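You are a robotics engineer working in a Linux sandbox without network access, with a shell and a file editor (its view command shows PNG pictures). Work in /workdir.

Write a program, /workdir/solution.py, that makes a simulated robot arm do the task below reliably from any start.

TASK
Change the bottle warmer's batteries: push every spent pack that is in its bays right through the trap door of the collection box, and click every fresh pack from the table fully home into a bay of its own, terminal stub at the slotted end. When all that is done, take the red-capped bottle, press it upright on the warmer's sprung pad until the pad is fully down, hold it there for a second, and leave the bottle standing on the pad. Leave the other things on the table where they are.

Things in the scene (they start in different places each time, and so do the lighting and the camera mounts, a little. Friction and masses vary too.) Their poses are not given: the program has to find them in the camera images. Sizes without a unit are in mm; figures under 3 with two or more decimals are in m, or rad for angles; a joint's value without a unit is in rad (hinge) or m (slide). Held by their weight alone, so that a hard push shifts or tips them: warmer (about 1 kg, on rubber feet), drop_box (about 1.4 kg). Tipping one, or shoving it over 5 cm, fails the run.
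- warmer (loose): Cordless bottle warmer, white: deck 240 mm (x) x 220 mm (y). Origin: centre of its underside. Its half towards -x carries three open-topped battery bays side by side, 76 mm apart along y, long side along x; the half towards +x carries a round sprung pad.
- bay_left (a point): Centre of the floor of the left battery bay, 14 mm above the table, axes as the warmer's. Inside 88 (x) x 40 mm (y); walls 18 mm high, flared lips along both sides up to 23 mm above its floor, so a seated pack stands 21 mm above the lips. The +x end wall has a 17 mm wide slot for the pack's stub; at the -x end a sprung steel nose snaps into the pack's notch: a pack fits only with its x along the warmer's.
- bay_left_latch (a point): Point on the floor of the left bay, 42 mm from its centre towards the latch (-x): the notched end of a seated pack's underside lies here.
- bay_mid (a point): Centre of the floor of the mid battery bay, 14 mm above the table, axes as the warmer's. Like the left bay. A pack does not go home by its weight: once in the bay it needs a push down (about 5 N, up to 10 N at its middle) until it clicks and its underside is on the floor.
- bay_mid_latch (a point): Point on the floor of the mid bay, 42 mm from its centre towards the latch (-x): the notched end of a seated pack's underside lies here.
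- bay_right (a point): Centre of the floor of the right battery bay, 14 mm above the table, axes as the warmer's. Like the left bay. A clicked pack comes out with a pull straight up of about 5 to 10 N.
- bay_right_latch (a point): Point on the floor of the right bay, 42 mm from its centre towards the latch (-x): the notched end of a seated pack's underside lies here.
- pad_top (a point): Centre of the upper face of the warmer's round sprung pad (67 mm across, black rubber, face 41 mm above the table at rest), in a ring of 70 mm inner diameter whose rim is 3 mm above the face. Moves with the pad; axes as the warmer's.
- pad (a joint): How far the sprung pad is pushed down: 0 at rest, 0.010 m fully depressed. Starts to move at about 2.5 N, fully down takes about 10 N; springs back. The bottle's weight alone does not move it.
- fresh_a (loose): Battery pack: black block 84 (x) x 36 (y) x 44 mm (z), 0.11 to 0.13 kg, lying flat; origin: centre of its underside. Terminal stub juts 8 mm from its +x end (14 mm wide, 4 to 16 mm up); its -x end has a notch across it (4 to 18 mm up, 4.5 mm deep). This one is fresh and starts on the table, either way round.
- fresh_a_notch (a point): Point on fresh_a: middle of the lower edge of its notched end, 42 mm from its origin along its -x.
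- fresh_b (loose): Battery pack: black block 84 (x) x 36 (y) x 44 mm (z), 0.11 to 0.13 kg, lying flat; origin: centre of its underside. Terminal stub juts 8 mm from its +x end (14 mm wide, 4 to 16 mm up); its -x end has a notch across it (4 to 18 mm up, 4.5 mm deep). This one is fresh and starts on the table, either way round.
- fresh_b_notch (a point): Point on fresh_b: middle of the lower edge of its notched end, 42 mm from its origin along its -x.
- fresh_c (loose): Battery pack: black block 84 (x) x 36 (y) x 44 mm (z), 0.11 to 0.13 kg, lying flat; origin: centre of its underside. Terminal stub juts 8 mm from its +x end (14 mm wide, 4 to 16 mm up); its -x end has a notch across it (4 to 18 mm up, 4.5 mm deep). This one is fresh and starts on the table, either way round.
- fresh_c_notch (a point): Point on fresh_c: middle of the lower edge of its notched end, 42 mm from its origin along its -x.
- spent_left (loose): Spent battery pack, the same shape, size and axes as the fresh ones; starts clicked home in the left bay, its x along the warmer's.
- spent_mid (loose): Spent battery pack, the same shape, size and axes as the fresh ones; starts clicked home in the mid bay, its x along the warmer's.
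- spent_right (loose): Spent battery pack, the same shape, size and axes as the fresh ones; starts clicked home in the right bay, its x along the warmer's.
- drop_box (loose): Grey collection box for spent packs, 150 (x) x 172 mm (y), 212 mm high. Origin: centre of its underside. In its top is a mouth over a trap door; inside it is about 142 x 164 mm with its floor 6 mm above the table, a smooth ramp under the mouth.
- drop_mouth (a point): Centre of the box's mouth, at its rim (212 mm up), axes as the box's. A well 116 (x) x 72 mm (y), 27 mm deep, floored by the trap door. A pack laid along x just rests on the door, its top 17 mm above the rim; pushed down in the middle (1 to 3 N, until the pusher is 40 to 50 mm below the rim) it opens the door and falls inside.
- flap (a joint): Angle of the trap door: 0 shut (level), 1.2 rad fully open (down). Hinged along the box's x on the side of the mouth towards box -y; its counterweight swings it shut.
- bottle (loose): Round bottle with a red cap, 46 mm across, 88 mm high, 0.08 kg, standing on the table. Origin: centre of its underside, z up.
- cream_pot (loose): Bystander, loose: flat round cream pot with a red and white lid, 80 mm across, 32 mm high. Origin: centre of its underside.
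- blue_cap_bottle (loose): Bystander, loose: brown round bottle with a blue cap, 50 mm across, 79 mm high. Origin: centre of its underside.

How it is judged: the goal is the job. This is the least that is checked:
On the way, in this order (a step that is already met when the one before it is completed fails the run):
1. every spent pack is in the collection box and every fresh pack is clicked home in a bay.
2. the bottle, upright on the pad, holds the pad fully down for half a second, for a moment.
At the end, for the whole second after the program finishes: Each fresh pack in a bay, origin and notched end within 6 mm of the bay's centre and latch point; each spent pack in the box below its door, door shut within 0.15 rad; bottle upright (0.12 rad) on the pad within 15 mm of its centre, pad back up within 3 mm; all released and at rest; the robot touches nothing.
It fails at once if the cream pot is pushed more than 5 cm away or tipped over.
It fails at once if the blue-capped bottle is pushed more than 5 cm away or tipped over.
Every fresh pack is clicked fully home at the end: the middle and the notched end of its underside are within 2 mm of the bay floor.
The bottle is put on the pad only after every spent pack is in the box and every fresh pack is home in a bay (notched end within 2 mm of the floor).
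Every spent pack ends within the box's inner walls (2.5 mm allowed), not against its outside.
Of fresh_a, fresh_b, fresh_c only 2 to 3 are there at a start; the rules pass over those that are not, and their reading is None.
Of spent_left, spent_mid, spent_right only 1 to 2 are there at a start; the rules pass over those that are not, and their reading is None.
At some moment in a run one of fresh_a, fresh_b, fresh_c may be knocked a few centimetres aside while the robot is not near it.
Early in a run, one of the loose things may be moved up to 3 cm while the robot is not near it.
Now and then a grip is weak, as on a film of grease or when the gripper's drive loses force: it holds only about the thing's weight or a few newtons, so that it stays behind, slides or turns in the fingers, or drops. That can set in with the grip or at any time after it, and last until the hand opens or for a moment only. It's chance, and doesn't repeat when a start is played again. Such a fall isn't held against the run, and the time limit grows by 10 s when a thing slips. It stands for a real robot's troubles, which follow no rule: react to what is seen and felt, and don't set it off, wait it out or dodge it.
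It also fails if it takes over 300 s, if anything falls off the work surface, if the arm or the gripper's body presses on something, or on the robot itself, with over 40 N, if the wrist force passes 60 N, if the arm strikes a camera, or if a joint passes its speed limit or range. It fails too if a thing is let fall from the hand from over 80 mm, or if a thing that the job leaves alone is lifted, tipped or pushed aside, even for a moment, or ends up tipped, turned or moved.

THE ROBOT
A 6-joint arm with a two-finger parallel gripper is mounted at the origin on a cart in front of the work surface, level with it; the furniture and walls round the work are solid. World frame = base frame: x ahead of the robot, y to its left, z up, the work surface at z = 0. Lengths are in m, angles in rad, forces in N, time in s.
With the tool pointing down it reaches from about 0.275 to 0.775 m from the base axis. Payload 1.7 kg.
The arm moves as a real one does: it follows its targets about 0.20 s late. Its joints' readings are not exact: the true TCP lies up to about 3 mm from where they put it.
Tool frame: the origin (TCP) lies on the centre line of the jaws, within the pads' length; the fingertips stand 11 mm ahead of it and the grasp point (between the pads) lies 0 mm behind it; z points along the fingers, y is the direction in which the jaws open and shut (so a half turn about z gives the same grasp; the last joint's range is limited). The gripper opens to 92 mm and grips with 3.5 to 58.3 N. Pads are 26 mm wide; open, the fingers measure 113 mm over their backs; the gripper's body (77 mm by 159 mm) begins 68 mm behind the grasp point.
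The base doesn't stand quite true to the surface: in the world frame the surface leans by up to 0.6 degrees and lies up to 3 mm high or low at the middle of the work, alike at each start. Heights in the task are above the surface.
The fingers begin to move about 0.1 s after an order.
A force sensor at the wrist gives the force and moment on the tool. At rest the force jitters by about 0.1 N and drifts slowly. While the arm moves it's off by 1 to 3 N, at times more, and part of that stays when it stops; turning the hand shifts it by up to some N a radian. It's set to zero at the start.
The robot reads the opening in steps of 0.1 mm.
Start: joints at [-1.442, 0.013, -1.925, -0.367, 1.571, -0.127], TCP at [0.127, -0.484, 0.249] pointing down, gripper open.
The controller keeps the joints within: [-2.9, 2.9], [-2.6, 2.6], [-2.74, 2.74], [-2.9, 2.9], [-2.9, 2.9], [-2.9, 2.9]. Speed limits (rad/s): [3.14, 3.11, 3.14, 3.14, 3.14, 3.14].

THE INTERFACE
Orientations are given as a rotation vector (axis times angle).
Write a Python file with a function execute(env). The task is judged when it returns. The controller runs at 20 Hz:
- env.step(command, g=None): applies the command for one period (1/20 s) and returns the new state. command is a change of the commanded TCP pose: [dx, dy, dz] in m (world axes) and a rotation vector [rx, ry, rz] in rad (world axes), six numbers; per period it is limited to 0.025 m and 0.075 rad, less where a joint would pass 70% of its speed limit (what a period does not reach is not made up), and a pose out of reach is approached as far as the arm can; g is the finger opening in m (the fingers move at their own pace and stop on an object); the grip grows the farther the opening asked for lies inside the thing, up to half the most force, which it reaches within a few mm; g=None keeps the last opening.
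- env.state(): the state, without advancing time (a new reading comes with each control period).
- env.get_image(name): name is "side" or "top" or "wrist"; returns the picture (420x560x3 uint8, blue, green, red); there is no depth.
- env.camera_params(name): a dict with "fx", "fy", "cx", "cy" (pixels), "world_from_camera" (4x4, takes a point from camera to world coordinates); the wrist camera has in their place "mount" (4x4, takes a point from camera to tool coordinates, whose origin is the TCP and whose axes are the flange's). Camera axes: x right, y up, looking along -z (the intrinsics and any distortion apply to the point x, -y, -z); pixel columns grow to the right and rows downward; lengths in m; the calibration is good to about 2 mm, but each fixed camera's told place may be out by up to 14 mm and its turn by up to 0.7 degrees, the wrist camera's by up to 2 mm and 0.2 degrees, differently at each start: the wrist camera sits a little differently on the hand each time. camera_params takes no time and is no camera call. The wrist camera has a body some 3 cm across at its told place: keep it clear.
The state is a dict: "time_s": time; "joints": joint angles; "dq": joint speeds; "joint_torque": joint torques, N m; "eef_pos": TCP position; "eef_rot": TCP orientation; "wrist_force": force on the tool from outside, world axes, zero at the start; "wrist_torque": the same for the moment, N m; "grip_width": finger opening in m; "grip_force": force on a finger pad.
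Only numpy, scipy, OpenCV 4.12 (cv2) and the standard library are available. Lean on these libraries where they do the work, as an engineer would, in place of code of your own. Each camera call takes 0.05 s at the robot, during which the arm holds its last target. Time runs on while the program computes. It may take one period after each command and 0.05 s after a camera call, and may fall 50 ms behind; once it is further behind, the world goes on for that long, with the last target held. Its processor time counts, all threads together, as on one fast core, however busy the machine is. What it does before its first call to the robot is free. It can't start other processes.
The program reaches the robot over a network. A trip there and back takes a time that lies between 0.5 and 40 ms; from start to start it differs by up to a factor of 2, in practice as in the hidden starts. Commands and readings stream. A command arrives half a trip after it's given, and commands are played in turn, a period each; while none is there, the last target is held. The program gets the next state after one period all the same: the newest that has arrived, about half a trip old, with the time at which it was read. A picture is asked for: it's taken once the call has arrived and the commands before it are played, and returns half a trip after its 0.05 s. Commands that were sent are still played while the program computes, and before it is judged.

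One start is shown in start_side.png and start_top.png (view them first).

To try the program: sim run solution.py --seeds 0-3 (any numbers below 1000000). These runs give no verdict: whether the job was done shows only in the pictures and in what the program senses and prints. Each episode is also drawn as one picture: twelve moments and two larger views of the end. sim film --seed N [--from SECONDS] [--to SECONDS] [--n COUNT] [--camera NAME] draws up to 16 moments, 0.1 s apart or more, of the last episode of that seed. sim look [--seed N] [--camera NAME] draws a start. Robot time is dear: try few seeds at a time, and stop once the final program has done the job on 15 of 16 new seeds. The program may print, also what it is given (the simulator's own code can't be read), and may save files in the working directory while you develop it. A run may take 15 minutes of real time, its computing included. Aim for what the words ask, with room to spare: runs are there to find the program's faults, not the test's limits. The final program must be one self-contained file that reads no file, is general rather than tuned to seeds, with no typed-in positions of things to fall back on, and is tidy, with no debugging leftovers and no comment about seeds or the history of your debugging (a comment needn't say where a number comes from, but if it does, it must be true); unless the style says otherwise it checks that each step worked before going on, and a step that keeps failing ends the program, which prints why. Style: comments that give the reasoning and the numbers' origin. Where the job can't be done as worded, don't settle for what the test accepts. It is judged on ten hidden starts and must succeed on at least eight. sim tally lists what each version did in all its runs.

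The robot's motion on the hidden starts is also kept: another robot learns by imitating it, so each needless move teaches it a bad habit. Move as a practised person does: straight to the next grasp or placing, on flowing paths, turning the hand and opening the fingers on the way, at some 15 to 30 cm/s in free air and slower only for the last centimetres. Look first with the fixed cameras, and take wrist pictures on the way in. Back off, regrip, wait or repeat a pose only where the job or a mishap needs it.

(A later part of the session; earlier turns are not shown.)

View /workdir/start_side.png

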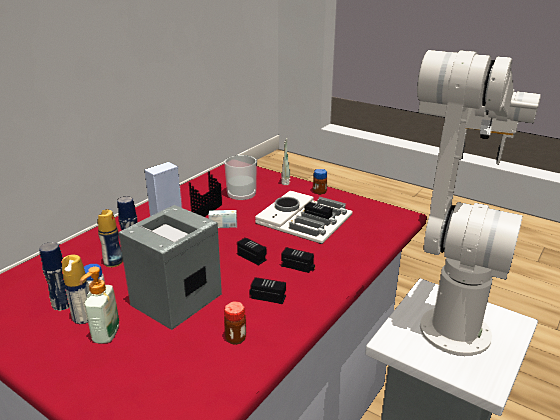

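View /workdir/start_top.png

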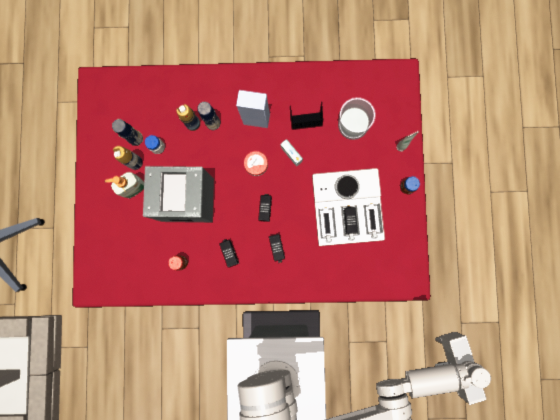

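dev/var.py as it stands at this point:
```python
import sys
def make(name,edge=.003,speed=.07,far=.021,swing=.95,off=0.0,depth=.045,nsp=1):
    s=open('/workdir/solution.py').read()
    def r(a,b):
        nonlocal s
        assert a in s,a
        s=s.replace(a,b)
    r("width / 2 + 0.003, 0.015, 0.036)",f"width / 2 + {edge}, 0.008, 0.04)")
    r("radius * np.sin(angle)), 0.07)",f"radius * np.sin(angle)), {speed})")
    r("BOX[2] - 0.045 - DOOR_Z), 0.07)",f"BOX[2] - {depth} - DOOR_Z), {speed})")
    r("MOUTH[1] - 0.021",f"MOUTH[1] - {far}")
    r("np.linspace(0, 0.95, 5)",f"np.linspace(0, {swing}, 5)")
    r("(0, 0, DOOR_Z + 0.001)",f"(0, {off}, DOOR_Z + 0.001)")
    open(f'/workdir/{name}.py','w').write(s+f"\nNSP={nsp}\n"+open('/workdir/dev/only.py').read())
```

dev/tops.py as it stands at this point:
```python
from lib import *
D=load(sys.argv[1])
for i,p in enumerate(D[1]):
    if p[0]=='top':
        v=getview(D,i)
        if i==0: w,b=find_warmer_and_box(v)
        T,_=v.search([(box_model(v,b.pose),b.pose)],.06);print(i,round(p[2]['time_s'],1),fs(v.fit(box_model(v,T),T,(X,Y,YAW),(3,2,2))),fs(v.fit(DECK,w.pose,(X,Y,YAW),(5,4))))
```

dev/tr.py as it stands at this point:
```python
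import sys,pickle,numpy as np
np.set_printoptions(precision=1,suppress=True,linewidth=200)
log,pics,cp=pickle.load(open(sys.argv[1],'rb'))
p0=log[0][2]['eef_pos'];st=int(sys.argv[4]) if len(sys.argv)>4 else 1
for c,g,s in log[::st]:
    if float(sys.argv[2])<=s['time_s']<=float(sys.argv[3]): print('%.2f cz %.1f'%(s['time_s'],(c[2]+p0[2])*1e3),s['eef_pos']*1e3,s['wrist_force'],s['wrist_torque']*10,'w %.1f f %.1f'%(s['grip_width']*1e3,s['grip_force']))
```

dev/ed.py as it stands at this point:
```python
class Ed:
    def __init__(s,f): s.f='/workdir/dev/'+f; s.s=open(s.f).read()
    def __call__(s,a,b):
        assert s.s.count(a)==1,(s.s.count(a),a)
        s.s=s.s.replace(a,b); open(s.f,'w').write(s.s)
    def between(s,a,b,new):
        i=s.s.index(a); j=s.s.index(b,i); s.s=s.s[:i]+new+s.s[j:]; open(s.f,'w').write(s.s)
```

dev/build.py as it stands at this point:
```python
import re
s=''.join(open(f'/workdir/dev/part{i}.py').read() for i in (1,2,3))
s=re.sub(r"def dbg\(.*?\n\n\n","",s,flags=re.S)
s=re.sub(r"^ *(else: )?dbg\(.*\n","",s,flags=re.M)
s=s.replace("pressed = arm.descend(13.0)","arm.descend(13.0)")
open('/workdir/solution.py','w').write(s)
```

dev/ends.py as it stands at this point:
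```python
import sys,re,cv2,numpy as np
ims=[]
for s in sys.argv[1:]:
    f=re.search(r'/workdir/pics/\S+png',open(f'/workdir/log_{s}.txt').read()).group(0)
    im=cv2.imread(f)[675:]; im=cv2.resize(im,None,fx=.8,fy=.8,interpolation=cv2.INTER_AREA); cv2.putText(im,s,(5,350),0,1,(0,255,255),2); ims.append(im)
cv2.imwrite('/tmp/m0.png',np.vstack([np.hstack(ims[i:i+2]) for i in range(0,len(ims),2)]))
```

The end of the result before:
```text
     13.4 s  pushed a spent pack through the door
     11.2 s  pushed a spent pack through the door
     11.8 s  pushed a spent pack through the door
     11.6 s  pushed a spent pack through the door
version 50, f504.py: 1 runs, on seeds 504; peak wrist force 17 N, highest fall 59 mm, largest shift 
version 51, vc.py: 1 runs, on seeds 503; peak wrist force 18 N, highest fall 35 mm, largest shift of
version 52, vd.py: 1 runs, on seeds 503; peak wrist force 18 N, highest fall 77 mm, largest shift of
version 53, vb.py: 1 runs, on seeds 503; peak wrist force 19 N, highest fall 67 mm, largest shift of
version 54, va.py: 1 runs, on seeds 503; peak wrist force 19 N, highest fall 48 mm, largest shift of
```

```bash
cd /workdir/dev; python3 -c "
from var import make
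make('va',speed=.03,nsp='1 #a'); make('vb',edge=.010,nsp='1 #b'); make('vc',edge=.010,speed=.04)"; cd ..; (for v in va vb vc; do sim run $v.py --seeds 500,505,507,202 > /tmp/$v.txt 2>&1 & done; wait); grep -h -E "pushed|Stopped|spent pack:" /tmp/v[a-c].txt; sim tally | tail -4 | cut -c1-120
```

```text
     13.6 s  pushed a spent pack through the door
     14.0 s  pushed a spent pack through the door
     13.7 s  pushed a spent pack through the door
     14.6 s  pushed a spent pack through the door
     11.4 s  spent pack: the pack does not go through the door
     14.7 s  pushed a spent pack through the door
     12.3 s  pushed a spent pack through the door
      4.7 s  spent pack: the grip has gone weak
     15.7 s  pushed a spent pack through the door
     12.2 s  pushed a spent pack through the door
     11.3 s  spent pack: the pack does not go through the door
     14.9 s  pushed a spent pack through the door
     13.3 s  pushed a spent pack through the door
      4.8 s  spent pack: the grip has gone weak
     16.6 s  pushed a spent pack through the door
     13.1 s  pushed a spent pack through the door
version 54, va.py: 1 runs, on seeds 503; peak wrist force 19 N, highest fall 48 mm, largest shift of a thing to be left 
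version 55, vc.py: 4 runs, on seeds 202,500,505,507; peak wrist force 25 N, highest fall 69 mm, largest shift of a thing
version 56, vb.py: 4 runs, on seeds 202,500,505,507; peak wrist force 25 N, highest fall 70 mm, largest shift of a thing
version 57, va.py: 4 runs, on seeds 202,500,505,507; peak wrist force 25 N, highest fall 70 mm, largest shift of a thing
```

```bash
cd /workdir/dev; python3 -c "
from var import make
make('va',off=.007); make('vb',off=-.010); make('vc',speed=.15,nsp='1 #c')"; cd ..; (for v in va vb vc; do sim run $v.py --seeds 503,505,507,202 > /tmp/$v.txt 2>&1 & done; wait); grep -h -E "pushed|Stopped|spent pack:" /tmp/v[a-c].txt; sim tally | tail -3 | cut -c1-120
```

```text
     11.8 s  pushed a spent pack through the door
     12.3 s  pushed a spent pack through the door
     12.1 s  pushed a spent pack through the door
     12.3 s  pushed a spent pack through the door
     11.7 s  pushed a spent pack through the door
     11.1 s  spent pack: the pack does not go through the door
     14.4 s  pushed a spent pack through the door
     11.1 s  spent pack: the pack does not go through the door
     14.4 s  pushed a spent pack through the door
     11.3 s  spent pack: the pack does not go through the door
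     14.6 s  pushed a spent pack through the door
      4.5 s  spent pack: the grip has gone weak
     14.7 s  pushed a spent pack through the door
     11.4 s  pushed a spent pack through the door
     11.6 s  pushed a spent pack through the door
     11.7 s  pushed a spent pack through the door
version 58, vc.py: 4 runs, on seeds 202,503,505,507; peak wrist force 26 N, highest fall 64 mm, largest shift of a thing
version 59, va.py: 4 runs, on seeds 202,503,505,507; peak wrist force 20 N, highest fall 69 mm, largest shift of a thing
version 60, vb.py: 4 runs, on seeds 202,503,505,507; peak wrist force 18 N, highest fall 63 mm, largest shift of a thing
```

```bash
cd /workdir/dev; grep -h peaks /tmp/vc.txt; python3 -c "
from var import make
make('va',speed=.15,nsp='1 #d'); make('vb',speed=.15,nsp='2 #e')"; cat rec.py >> ../va.py; cat rec.py >> ../vb.py; cd ..; (sim run va.py --seeds 500,503,102 > /tmp/va.txt 2>&1 & sim run vb.py --seeds 501,506 > /tmp/vb.txt 2>&1; wait); grep -h -E "pushed|Stopped|spent pack:|peaks" /tmp/v[ab].txt; sim tally | tail -2 | cut -c1-120; for f in $(grep -h -o '/workdir/data.*pkl' /tmp/v[ab].txt); do python3 dev/tops.py $f | sed -n '1p;$p' | cut -c1-60; done; python3 dev/tr.py $(grep -h -o '/workdir/data.*pkl' /tmp/va.txt | head -1) 10.3 12.0 1
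```

```text
  peaks (forces smoothed over 0.04 s; joint_speed as a share of its limit): {'wrist_N': 26.41, 'joint_speed': 0.22}
  peaks (forces smoothed over 0.04 s; joint_speed as a share of its limit): {'wrist_N': 17.18, 'joint_speed': 0.22}
  peaks (forces smoothed over 0.04 s; joint_speed as a share of its limit): {'wrist_N': 13.0, 'joint_speed': 0.18}
  peaks (forces smoothed over 0.04 s; joint_speed as a share of its limit): {'wrist_N': 7.57, 'joint_speed': 0.18}
  peaks (forces smoothed over 0.04 s; joint_speed as a share of its limit): {'wrist_N': 24.94, 'joint_speed': 0.21}
     11.5 s  pushed a spent pack through the door
  peaks (forces smoothed over 0.04 s; joint_speed as a share of its limit): {'wrist_N': 19.09, 'joint_speed': 0.22}
     11.2 s  pushed a spent pack through the door
  peaks (forces smoothed over 0.04 s; joint_speed as a share of its limit): {'wrist_N': 17.93, 'joint_speed': 0.22}
     11.6 s  pushed a spent pack through the door
  peaks (forces smoothed over 0.04 s; joint_speed as a share of its limit): {'wrist_N': 19.55, 'joint_speed': 0.24}
     11.8 s  pushed a spent pack through the door
     22.7 s  pushed a spent pack through the door
  peaks (forces smoothed over 0.04 s; joint_speed as a share of its limit): {'wrist_N': 16.97, 'joint_speed': 0.23}
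     11.0 s  pushed a spent pack through the door
     21.8 s  pushed a spent pack through the door
version 61, va.py: 3 runs, on seeds 102,500,503; peak wrist force 25 N, highest fall 67 mm, largest shift of a thing to 
version 62, vb.py: 2 runs, on seeds 501,506; peak wrist force 20 N, highest fall 55 mm, largest shift of a thing to be l
0 0.1 [644.89 288.84   0.  ] [4.63 0.   0.  ] 135/138 [ 572.
8 13.0 [644.76 289.63   0.  ] [4.37 0.   0.  ] 92/138 [ 569.
0 0.1 [632.23 257.42   0.  ] [-2.65  0.    0.  ] 137/138 [ 5
8 12.7 [632.12 258.79   0.  ] [-2.42  0.    0.  ] 94/138 [ 5
0 0.1 [651.94 285.33   0.  ] [1.21 0.   0.  ] 138/138 [ 555.
8 13.1 [652.41 286.31  -0.  ] [1.79 0.   0.  ] 78/138 [ 553.
0 0.1 [623.51 307.63   0.  ] [5.58 0.   0.  ] 130/138 [ 558.
14 24.2 [623.71 308.79   0.  ] [5.59 0.   0.  ] 89/138 [ 556
0 0.1 [627.66 279.24   0.  ] [-5.14  0.    0.  ] 138/138 [ 5
14 23.2 [627.75 281.46   0.  ] [-5.18  0.    0.  ] 96/138 [ 
10.32 cz 241.9 [633.5 275.7 244.3] [ 0.2 -1.2 -0.2] [ 0.3 -0.1 -0. ] w 2.8 f 0.0
10.37 cz 239.6 [633.4 275.7 244.1] [ 0.4 -1.1  0.2] [ 0.3 -0.1 -0.1] w 1.1 f 0.0
10.42 cz 236.2 [633.2 275.6 243.8] [ 0.4 -1.5  0.2] [ 0.4 -0.2 -0.1] w 0.4 f 0.0
10.47 cz 231.9 [633.  275.5 243.2] [ 0.3 -1.1 -0. ] [ 0.3 -0.  -0.2] w 0.4 f 0.0
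10.52 cz 226.8 [633.3 275.6 242.9] [-0.2 -1.3 -0.4] [ 0.3  0.  -0.2] w 0.4 f 0.0
10.57 cz 221.1 [634.  276.  242.5] [-0.8 -1.7  0. ] [-0.1 -0.2 -0.1] w 0.4 f 0.0
10.62 cz 215.0 [634.5 277.5 240.4] [-0.5 -3.1  1.2] [-0.2 -0.2 -0.2] w 0.4 f 0.0
10.67 cz 208.5 [634.5 280.3 236.6] [-1.5  0.7  5.8] [ 2.7  1.2 -0.2] w 0.4 f 1.6
10.72 cz 201.6 [634.3 284.2 231.6] [-0.5  0.2  5.2] [ 1.6  0.5 -0.3] w 0.4 f 1.7
10.77 cz 194.7 [633.7 288.4 225.4] [1.3 0.  2. ] [ 1.8 -0.1 -0.1] w 0.4 f 0.5
10.82 cz 188.3 [632.8 292.1 217.9] [ 0.5 -1.3  1.9] [ 0.5 -0.1 -0.2] w 0.4 f 0.0
10.87 cz 182.8 [632.1 295.3 210.3] [ 2. -2.  0.] [ 1.1 -0.7 -0.2] w 0.4 f 0.2
10.92 cz 178.7 [631.6 297.9 202.9] [-0.1 -0.8  0.1] [ 0.5 -0.1 -0.2] w 0.4 f 0.0
10.97 cz 176.1 [631.1 299.8 196. ] [-0.8 -1.2 -2. ] [ 0.4 -0.1 -0.2] w 0.4 f 0.0
11.02 cz 174.7 [630.8 301.2 189.8] [-1.3 -1.5  0.1] [ 0.4 -0.2 -0.3] w 0.4 f 0.0
11.07 cz 174.2 [630.6 302.3 184.7] [ 0.6 -1.7  0.4] [ 0.3 -0.1 -0.2] w 0.4 f 0.0
11.12 cz 174.0 [630.7 303.1 181.2] [-0.4 -1.   1.9] [ 0.5  0.7 -0.2] w 0.4 f 0.1
11.17 cz 174.2 [630.9 303.7 178.9] [-0.3 -0.7  1.8] [ 0.4 -0.1 -0.1] w 0.4 f 0.7
11.22 cz 174.9 [631.  304.  177.4] [-0.2 -1.2  0.9] [ 0.6 -0.  -0.2] w 0.4 f 0.6
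11.27 cz 176.7 [631.1 304.3 176.5] [-0.3 -1.2  0.7] [ 0.5  0.1 -0.2] w 0.4 f 0.6
11.32 cz 179.9 [631.1 304.4 176.1] [ 0.  -1.1  1.2] [ 0.4 -0.  -0.1] w 0.4 f 0.6
11.37 cz 184.7 [631.1 304.5 176.1] [ 0.2 -1.1  1.2] [ 0.5 -0.2 -0.2] w 0.4 f 0.6
11.42 cz 190.9 [631.1 304.6 176.1] [ 0.3 -0.9  1.5] [ 0.6 -0.4 -0.2] w 0.4 f 0.6
11.47 cz 198.2 [630.6 304.5 175.9] [ 0.1 -0.2  0.9] [ 1.3 -0.8 -0.1] w 0.4 f 0.6
11.52 cz 206.0 [629.8 304.2 176.7] [ 1.3 -0.9  0.9] [ 1.4 -0.4 -0. ] w 0.4 f 0.5
11.57 cz 213.7 [629.5 304.2 180.2] [-0.1 -1.1  0.4] [ 1.5  0.1 -0.1] w 0.4 f 0.5
11.62 cz 220.8 [629.8 304.3 186.5] [-0.7 -2.2 -0.3] [ 1.1  0.3 -0.2] w 0.4 f 0.5
11.67 cz 226.6 [630.4 304.6 194.5] [-0.2 -0.2  0.3] [ 0.4 -0.2 -0.1] w 0.4 f 0.0
11.72 cz 231.0 [630.9 304.7 202.5] [-1.1 -1.4 -0.9] [ 0.4 -0.2 -0.2] w 0.4 f 0.0
11.77 cz 233.9 [631.1 304.8 210. ] [ 0.9 -1.3 -0.1] [ 0.3 -0.1 -0.1] w 0.4 f 0.0
11.82 cz 235.4 [631.3 304.9 216.7] [ 1.4 -0.7 -0.4] [ 0.4 -0.1 -0.2] w 0.4 f 0.0
11.87 cz 235.9 [631.4 304.9 222.4] [ 0.8 -1.2  1. ] [ 0.3 -0.1 -0.1] w 0.4 f 0.0
11.92 cz 236.0 [631.4 304.9 227.1] [ 0.4 -0.5  1.8] [ 0.4 -0.1 -0.2] w 0.4 f 0.0
11.97 cz 236.0 [631.4 304.9 230.5] [ 0.2 -0.3 -0.6] [ 0.4 -0.1 -0.2] w 0.4 f 0.0
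```

```bash
cd /workdir/dev; python3 - <<'E'
from ed import Ed
r=Ed('part3.py')
r('''            self.travel(raised(above, 0.015))
        else:       # they still stand on either side of the pack
            arm.line(raised(arm.goal, above[2] - arm.goal[2] + 0.002), DESCENT)
''','''            self.travel(raised(above, 0.015))
            speed = CAREFUL     # a pack that fell in may be wedged
        else:       # the fingers have just laid it there, and still stand on either side of it
            arm.line(raised(arm.goal, above[2] - arm.goal[2] + 0.002), DESCENT)
            speed = 0.15        # pushed briskly, a pack falls up to 10 mm less far inside (measured)
''')
r("radius * np.sin(angle)), 0.07)","radius * np.sin(angle)), speed)")
r("DOOR_Z), 0.07)\n        arm.descend(8.0, lag=0.0)","DOOR_Z), speed)\n        arm.descend(12.0, lag=0.0)")
E
python3 build.py; cd ..; rm -f f50?.py v[a-d].py; python3 -m pyflakes solution.py; awk 'length>120{print FNR": "length}' solution.py; md5sum solution.py; for g in "600 601 602 603" "604 605 606 607"; do (for s in $g; do sim run solution.py --seeds $s > log_$s.txt 2>&1 & done; wait); done; cat log_60[0-7].txt | grep -v -E "printed|^1 run|drawn"; sim tally | tail -1; python3 dev/ends.py 600 601 602 603 604 605 606 607
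```

View /tmp/m0.png

```text
15519f0f7693e37bc62707079956390f  solution.py
seed 600: ran (45.83 s, 0.36 s of it while the program computed)
  peaks (forces smoothed over 0.04 s; joint_speed as a share of its limit): {'wrist_N': 24.73, 'joint_speed': 0.24}
      0.3 s  1 spent and 2 fresh packs
     11.4 s  pushed a spent pack through the door
     19.7 s  clicked a fresh pack home
     27.6 s  clicked a fresh pack home
     32.1 s  bottle: the grip has gone weak
     44.5 s  the bottle stands on the pad
seed 601: ran (50.29 s, 0.37 s of it while the program computed)
  peaks (forces smoothed over 0.04 s; joint_speed as a share of its limit): {'wrist_N': 23.6, 'joint_speed': 0.26}
      0.2 s  1 spent and 2 fresh packs
     11.3 s  pushed a spent pack through the door
     19.5 s  clicked a fresh pack home
     27.7 s  clicked a fresh pack home
     32.1 s  bottle: the grip has gone weak
     33.3 s  bottle: it slipped out of the fingers
     37.0 s  bottle: the grip has gone weak
     49.0 s  the bottle stands on the pad
seed 602: ran (52.94 s, 0.33 s of it while the program computed)
  peaks (forces smoothed over 0.04 s; joint_speed as a share of its limit): {'wrist_N': 33.78, 'joint_speed': 0.37}
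      0.3 s  2 spent and 2 fresh packs
     11.4 s  pushed a spent pack through the door
     21.2 s  clicked a fresh pack home
     31.4 s  pushed a spent pack through the door
     39.7 s  clicked a fresh pack home
     51.6 s  the bottle stands on the pad
seed 603: ran (61.55 s, 0.28 s of it while the program computed)
  peaks (forces smoothed over 0.04 s; joint_speed as a share of its limit): {'wrist_N': 24.5, 'joint_speed': 0.34}
      0.2 s  2 spent and 3 fresh packs
     11.7 s  pushed a spent pack through the door
     20.9 s  clicked a fresh pack home
     31.4 s  pushed a spent pack through the door
     39.7 s  clicked a fresh pack home
     47.3 s  clicked a fresh pack home
     60.2 s  the bottle stands on the pad
seed 604: ran (43.56 s, 0.15 s of it while the program computed)
  peaks (forces smoothed over 0.04 s; joint_speed as a share of its limit): {'wrist_N': 25.62, 'joint_speed': 0.36}
      0.2 s  1 spent and 2 fresh packs
     11.5 s  pushed a spent pack through the door
     19.6 s  clicked a fresh pack home
     29.8 s  clicked a fresh pack home
     42.2 s  the bottle stands on the pad
seed 605: ran (46.37 s, 0.19 s of it while the program computed)
  peaks (forces smoothed over 0.04 s; joint_speed as a share of its limit): {'wrist_N': 27.98, 'joint_speed': 0.37}
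      0.2 s  1 spent and 2 fresh packs
      4.4 s  spent pack: the grip has gone weak
     14.7 s  pushed a spent pack through the door
     24.1 s  clicked a fresh pack home
     33.2 s  clicked a fresh pack home
     45.1 s  the bottle stands on the pad
seed 606: ran (52.15 s, 0.23 s of it while the program computed)
  peaks (forces smoothed over 0.04 s; joint_speed as a share of its limit): {'wrist_N': 22.2, 'joint_speed': 0.37}
      0.2 s  1 spent and 3 fresh packs
     11.4 s  pushed a spent pack through the door
     20.8 s  clicked a fresh pack home
     30.5 s  clicked a fresh pack home
     38.4 s  clicked a fresh pack home
     50.8 s  the bottle stands on the pad
seed 607: ran (54.83 s, 0.25 s of it while the program computed)
  peaks (forces smoothed over 0.04 s; joint_speed as a share of its limit): {'wrist_N': 21.47, 'joint_speed': 0.39}
      0.3 s  2 spent and 2 fresh packs
     11.7 s  pushed a spent pack through the door
     21.4 s  clicked a fresh pack home
     32.8 s  pushed a spent pack through the door
     41.1 s  clicked a fresh pack home
     53.5 s  the bottle stands on the pad
version 63, solution.py as it stands: 8 runs, on seeds 600-607; peak wrist force 34 N, highest fall 72 mm, largest shift of a thing to be left alone 0 mm
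```

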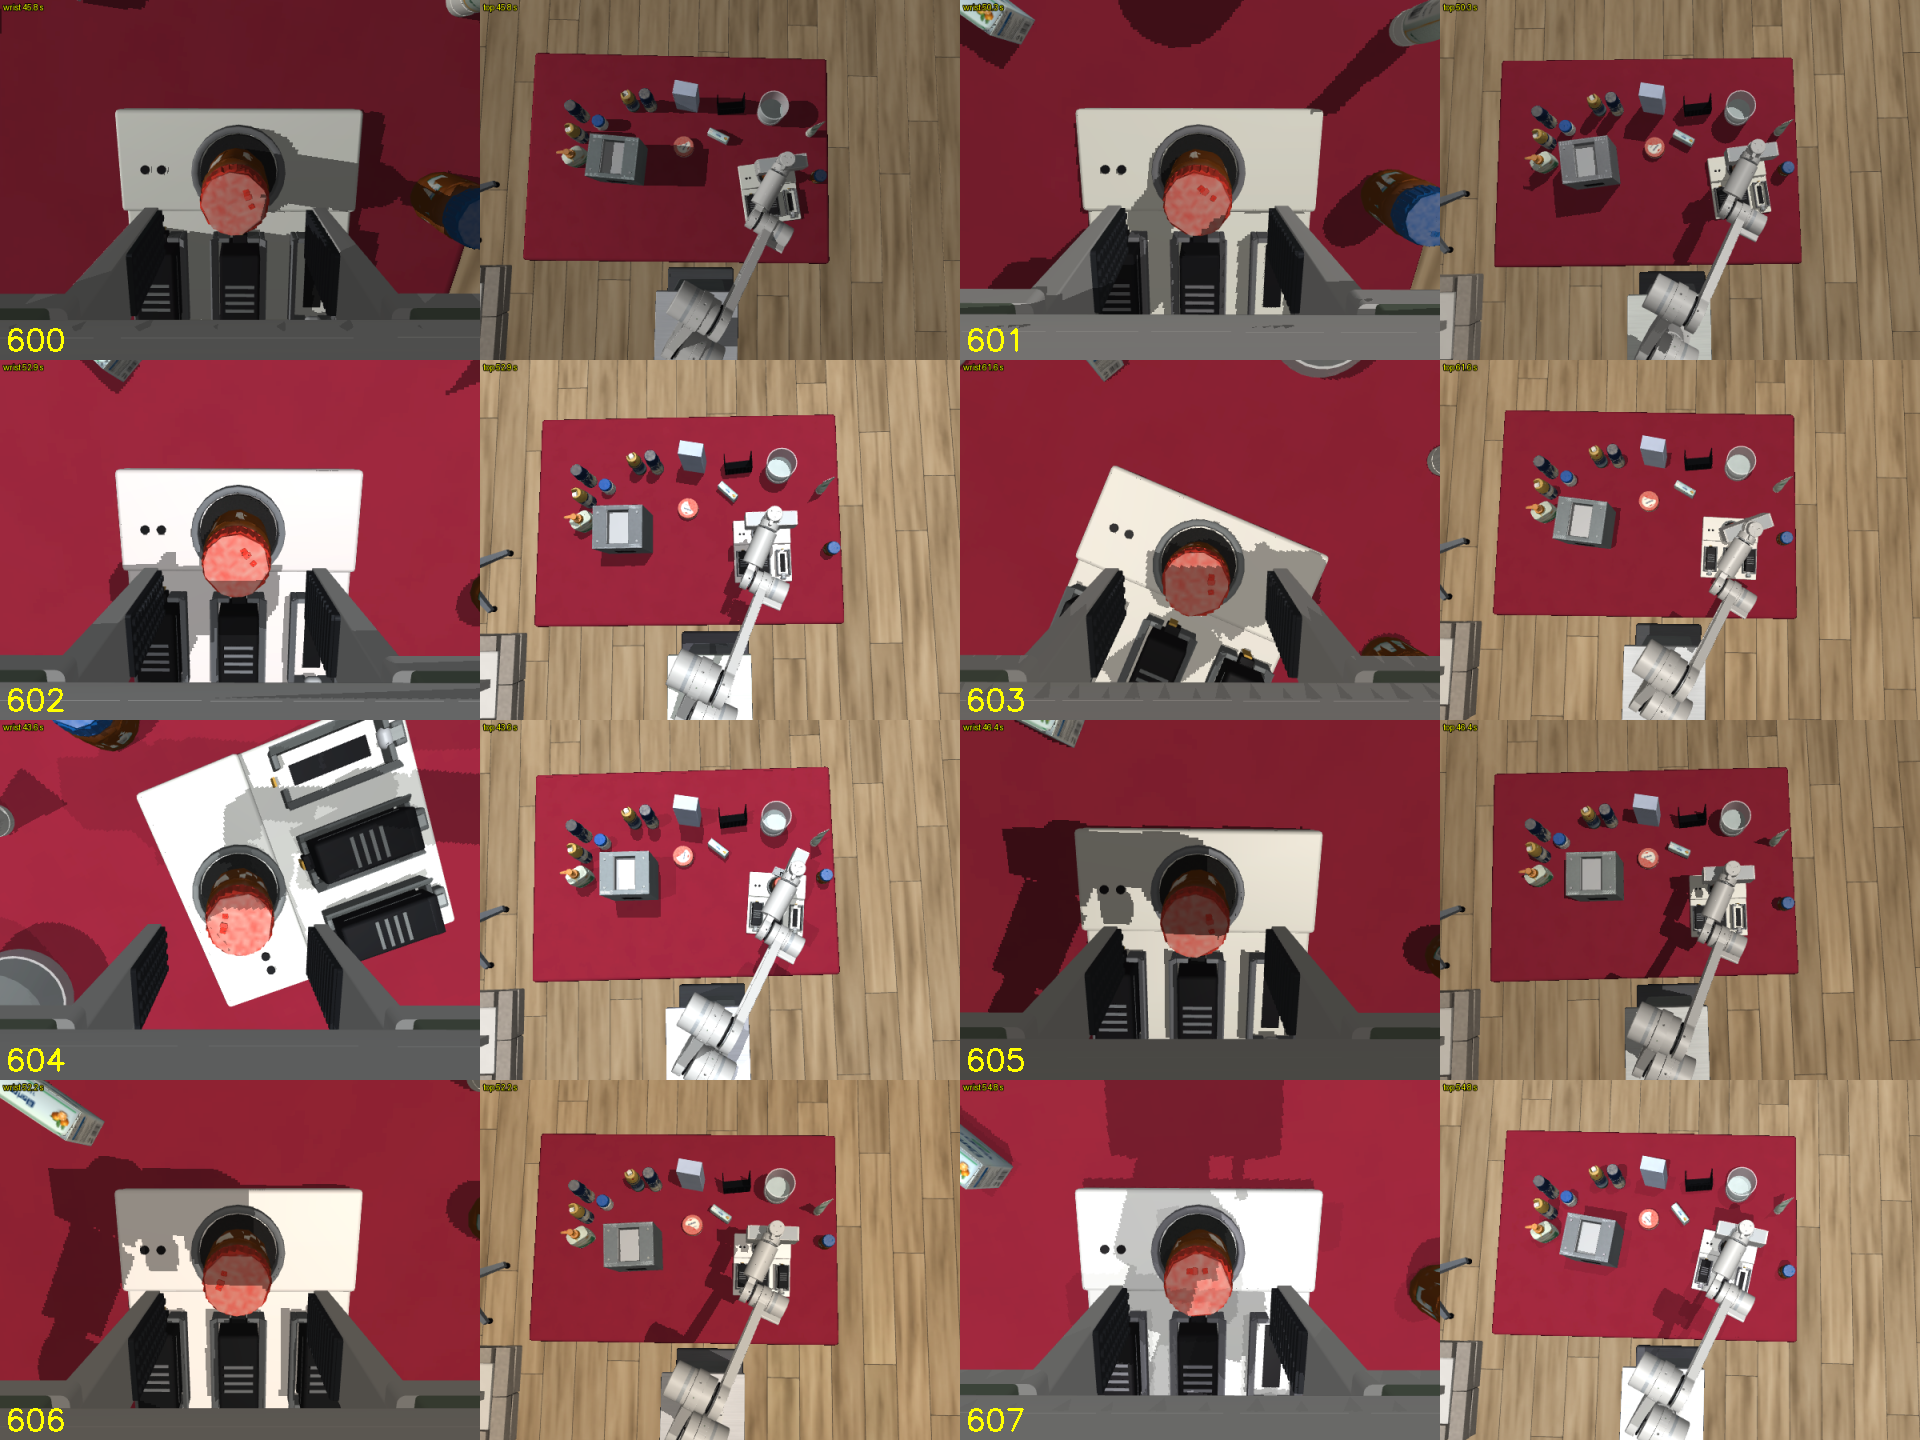

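```bash
cd /workdir; for g in "608 609 610 611" "612 613 614 615"; do (for s in $g; do sim run solution.py --seeds $s > log_$s.txt 2>&1 & done; wait); done; cat log_60[89].txt log_61[0-5].txt | grep -v -E "printed|^1 run|drawn"; sim tally | tail -1; python3 dev/ends.py 608 609 610 611 612 613 614 615
```

View /tmp/m0.png

```text
seed 608: ran (40.63 s, 0.13 s of it while the program computed)
  peaks (forces smoothed over 0.04 s; joint_speed as a share of its limit): {'wrist_N': 21.42, 'joint_speed': 0.38}
      0.2 s  1 spent and 2 fresh packs
     11.4 s  pushed a spent pack through the door
     19.6 s  clicked a fresh pack home
     26.9 s  clicked a fresh pack home
     39.3 s  the bottle stands on the pad
seed 609: ran (51.36 s, 0.23 s of it while the program computed)
  peaks (forces smoothed over 0.04 s; joint_speed as a share of its limit): {'wrist_N': 26.9, 'joint_speed': 0.36}
      0.3 s  1 spent and 3 fresh packs
     11.5 s  pushed a spent pack through the door
     19.9 s  clicked a fresh pack home
     27.9 s  clicked a fresh pack home
     37.5 s  clicked a fresh pack home
     50.0 s  the bottle stands on the pad
seed 610: ran (42.56 s, 0.18 s of it while the program computed)
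  peaks (forces smoothed over 0.04 s; joint_speed as a share of its limit): {'wrist_N': 28.9, 'joint_speed': 0.37}
      0.3 s  1 spent and 2 fresh packs
     11.5 s  pushed a spent pack through the door
     19.5 s  clicked a fresh pack home
     28.9 s  clicked a fresh pack home
     41.2 s  the bottle stands on the pad
seed 611: ran (58.64 s, 0.17 s of it while the program computed)
  peaks (forces smoothed over 0.04 s; joint_speed as a share of its limit): {'wrist_N': 25.09, 'joint_speed': 0.36}
      0.3 s  2 spent and 3 fresh packs
     11.2 s  pushed a spent pack through the door
     19.5 s  clicked a fresh pack home
     28.8 s  pushed a spent pack through the door
     36.4 s  clicked a fresh pack home
     45.2 s  clicked a fresh pack home
     57.3 s  the bottle stands on the pad
seed 612: ran (44.09 s, 0.27 s of it while the program computed)
  peaks (forces smoothed over 0.04 s; joint_speed as a share of its limit): {'wrist_N': 22.71, 'joint_speed': 0.37}
      0.3 s  1 spent and 2 fresh packs
     11.0 s  pushed a spent pack through the door
     21.0 s  clicked a fresh pack home
     30.1 s  clicked a fresh pack home
     42.8 s  the bottle stands on the pad
seed 613: ran (67.28 s, 0.41 s of it while the program computed)
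  peaks (forces smoothed over 0.04 s; joint_speed as a share of its limit): {'wrist_N': 23.12, 'joint_speed': 0.39}
      0.3 s  2 spent and 3 fresh packs
     11.9 s  pushed a spent pack through the door
     21.6 s  clicked a fresh pack home
     33.3 s  pushed a spent pack through the door
     36.8 s  fresh pack: the grip has gone weak
     45.5 s  clicked a fresh pack home
     53.1 s  clicked a fresh pack home
     66.0 s  the bottle stands on the pad
seed 614: ran (65.88 s, 0.49 s of it while the program computed)
  peaks (forces smoothed over 0.04 s; joint_speed as a share of its limit): {'wrist_N': 24.08, 'joint_speed': 0.34}
      0.3 s  2 spent and 3 fresh packs
     11.6 s  pushed a spent pack through the door
     21.2 s  clicked a fresh pack home
     30.4 s  spent pack: the pack does not go through the door
     33.0 s  pushed a spent pack through the door
     41.3 s  clicked a fresh pack home
     44.9 s  fresh pack: the grip has gone weak
     45.3 s  fresh pack: it slipped out of the fingers
     52.1 s  clicked a fresh pack home
     64.6 s  the bottle stands on the pad
seed 615: ran (44.34 s, 0.33 s of it while the program computed)
  peaks (forces smoothed over 0.04 s; joint_speed as a share of its limit): {'wrist_N': 24.77, 'joint_speed': 0.38}
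      0.3 s  1 spent and 2 fresh packs
     11.4 s  pushed a spent pack through the door
     20.8 s  clicked a fresh pack home
     30.3 s  clicked a fresh pack home
     43.0 s  the bottle stands on the pad
version 63, solution.py as it stands: 16 runs, on seeds 600-615; peak wrist force 34 N, highest fall 74 mm, largest shift of a thing to be left alone 0 mm
```

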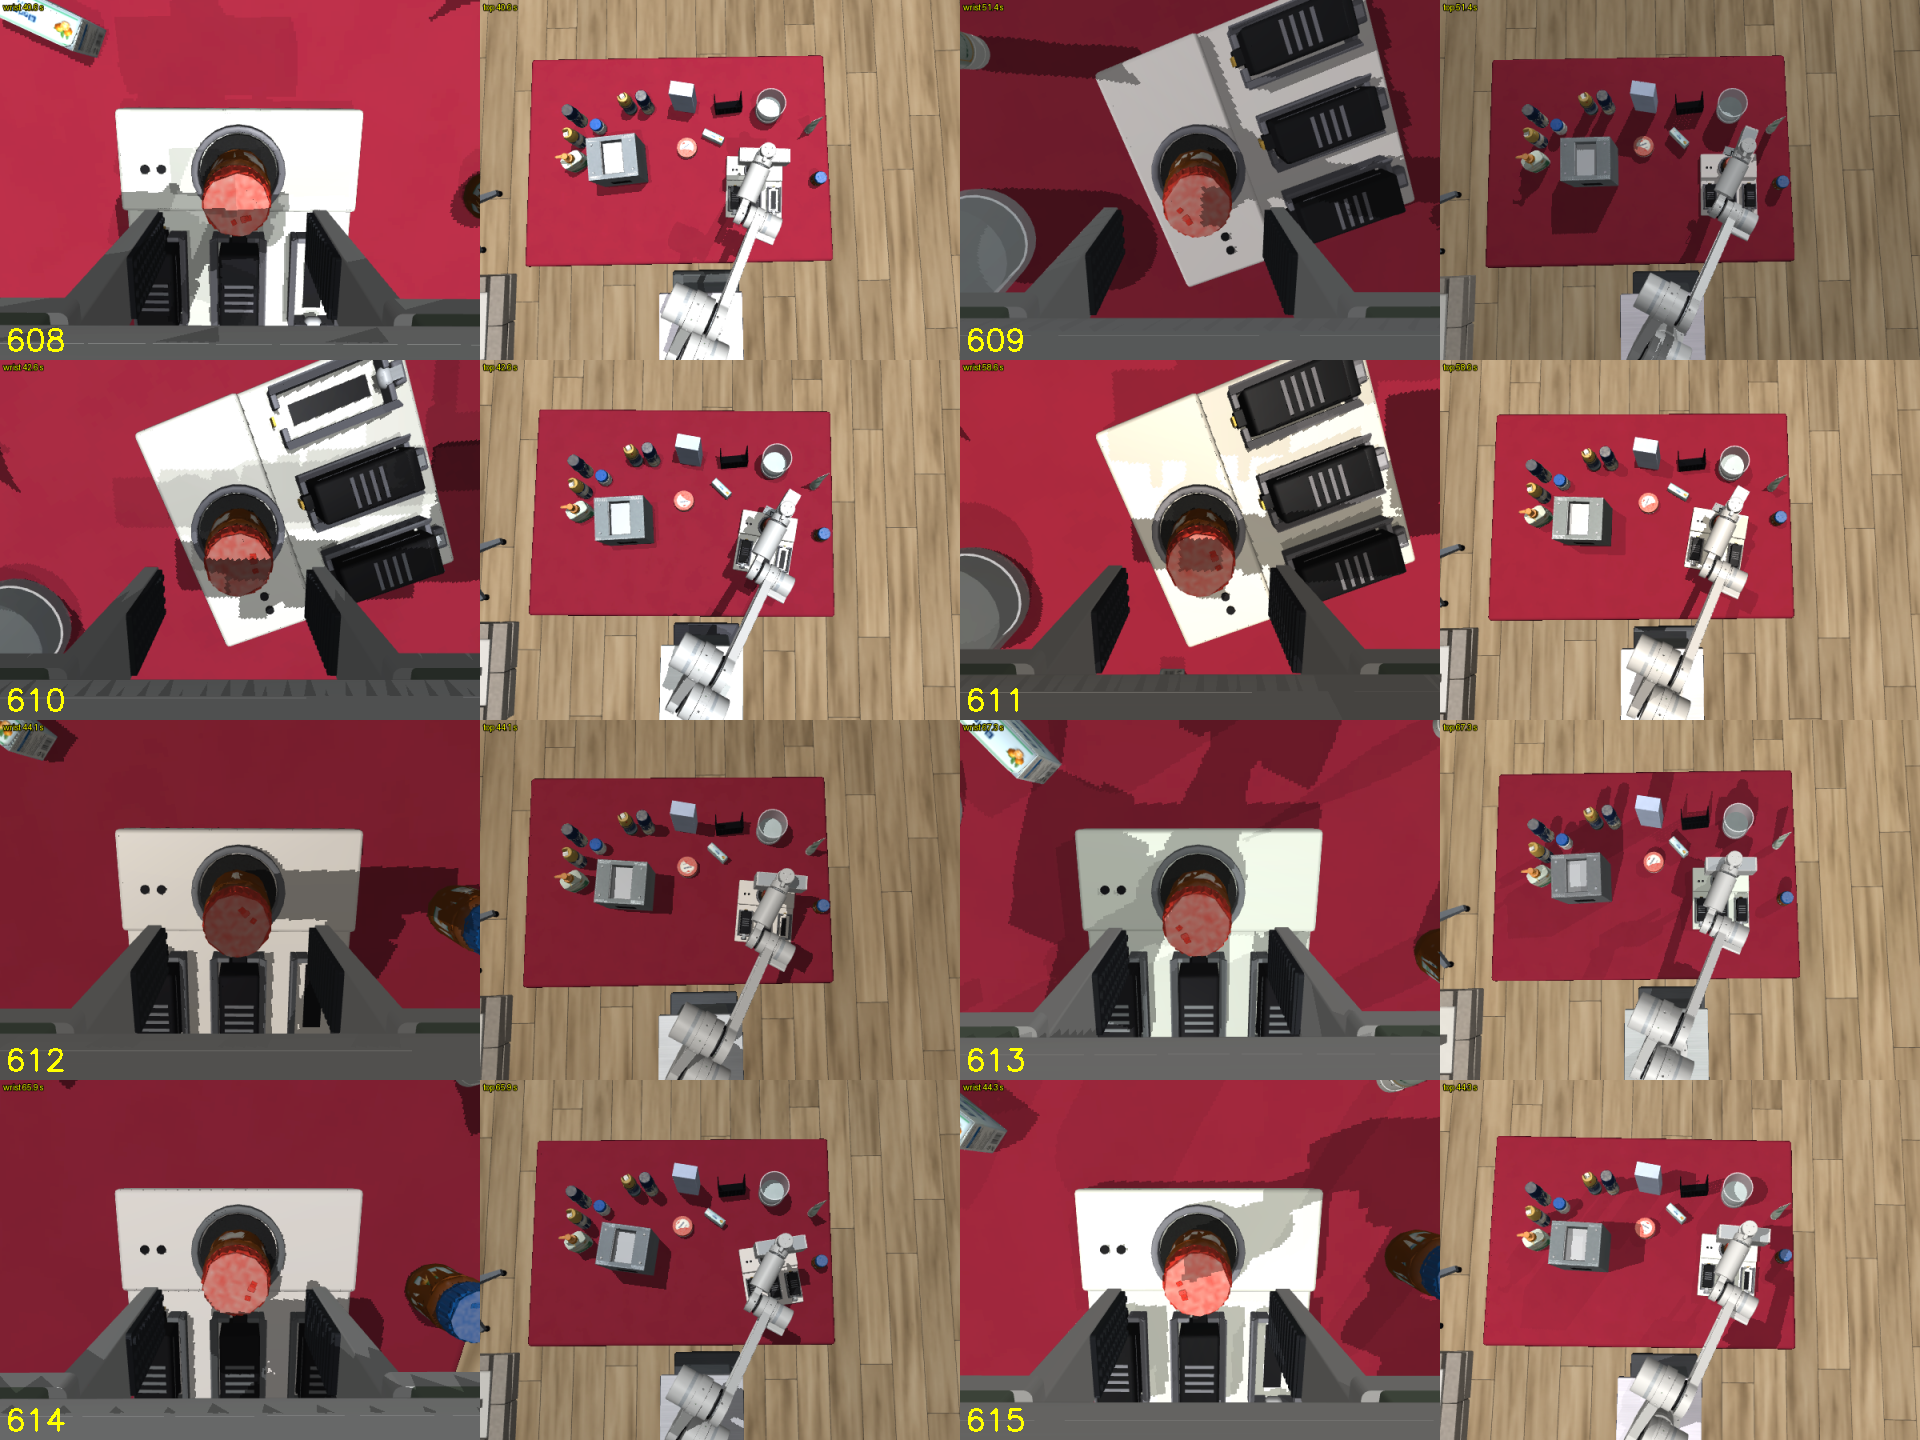

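```bash
cd /workdir; sim film --seed 614 --from 28.8 --to 33.3 --n 16 --camera wrist; md5sum solution.py; grep -n -i -E "dbg|seed|open\(|pickle|/workdir|TODO:" solution.py; grep -n "^import\|^from" solution.py; wc -l solution.py; tail -25 solution.py; cp $(ls -t pics/part_*_614.png | head -1) /tmp/m1.png
```

View /tmp/m1.png

```text
picture: /workdir/pics/part_6_614.png
15519f0f7693e37bc62707079956390f  solution.py
7:import itertools
8:from dataclasses import dataclass
10:import cv2
11:import numpy as np
12:from scipy.ndimage import map_coordinates
13:from scipy.optimize import linear_sum_assignment
14:from scipy.spatial import ConvexHull
15:from scipy.spatial.transform import Rotation
1641 solution.py
                return True
            # An eighth of the error per period: the arm answers five periods late.
            arm.queue = np.array([[0, 0, np.clip((force - 17.0) / STIFFNESS / 8, -2e-4, 2e-4), 0, 0]])
            arm.step()
        return False

    def run(self):
        """Spent and fresh packs take turns, so that the hand is never empty between box and warmer."""
        while self.todo or not self.door_clear:
            spent = [pack for pack in self.todo if pack.kind == SPENT]
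            if not self.door_clear:
                self.persist(self.clear_door, Thing(SPENT, self.box))
            if spent:
                self.persist(self.discard, min(spent, key=lambda pack: gap(pack.centre, self.arm.goal)))
            ready = [pack for pack, (_, i) in self.plan_bays().items() if not self.bays[i]]
            if ready:
                self.persist(self.install, min(ready, key=lambda pack: gap(pack.centre, self.arm.goal)))
        self.persist(self.warm, self.bottle)


def execute(env):
    try:
        Job(env).run()
    except Mishap as mishap:
        print(f'Stopped: {mishap}')
```

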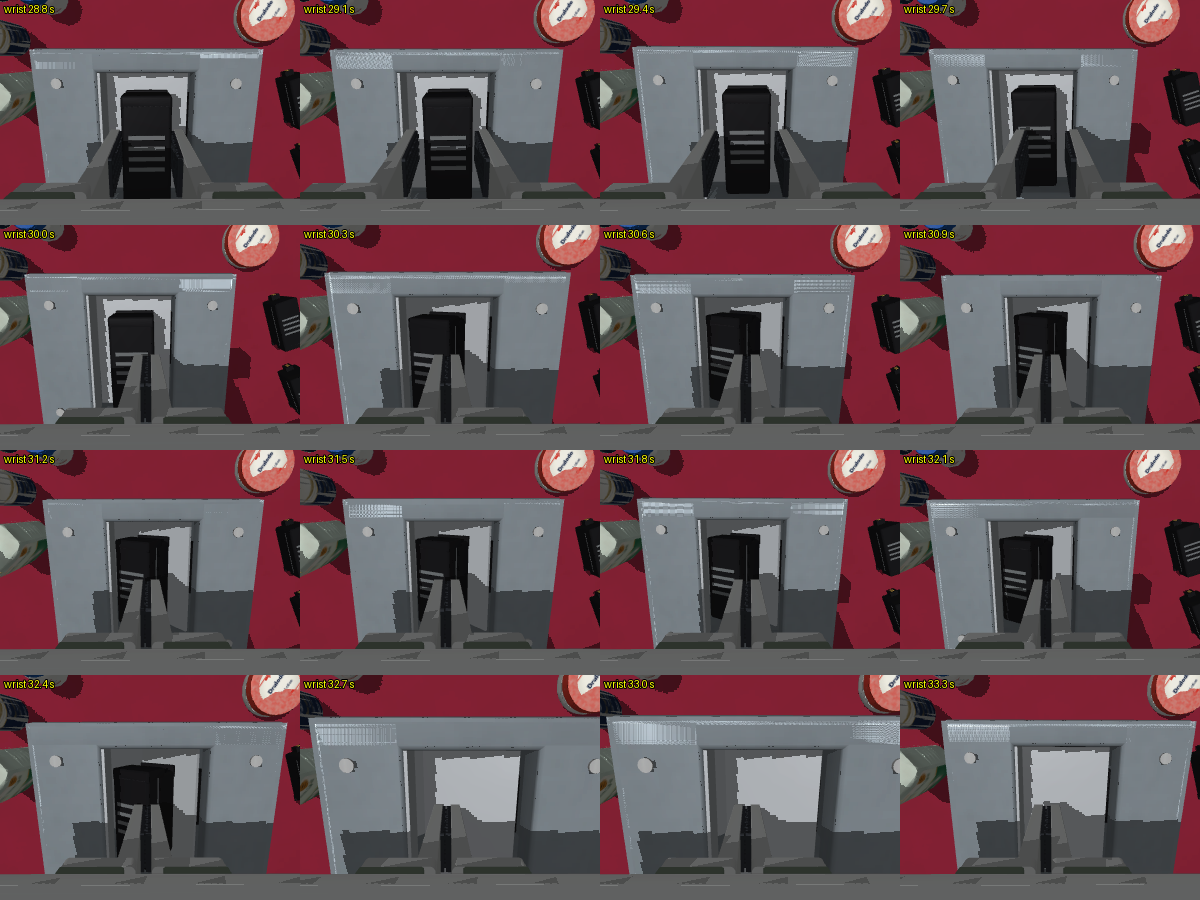

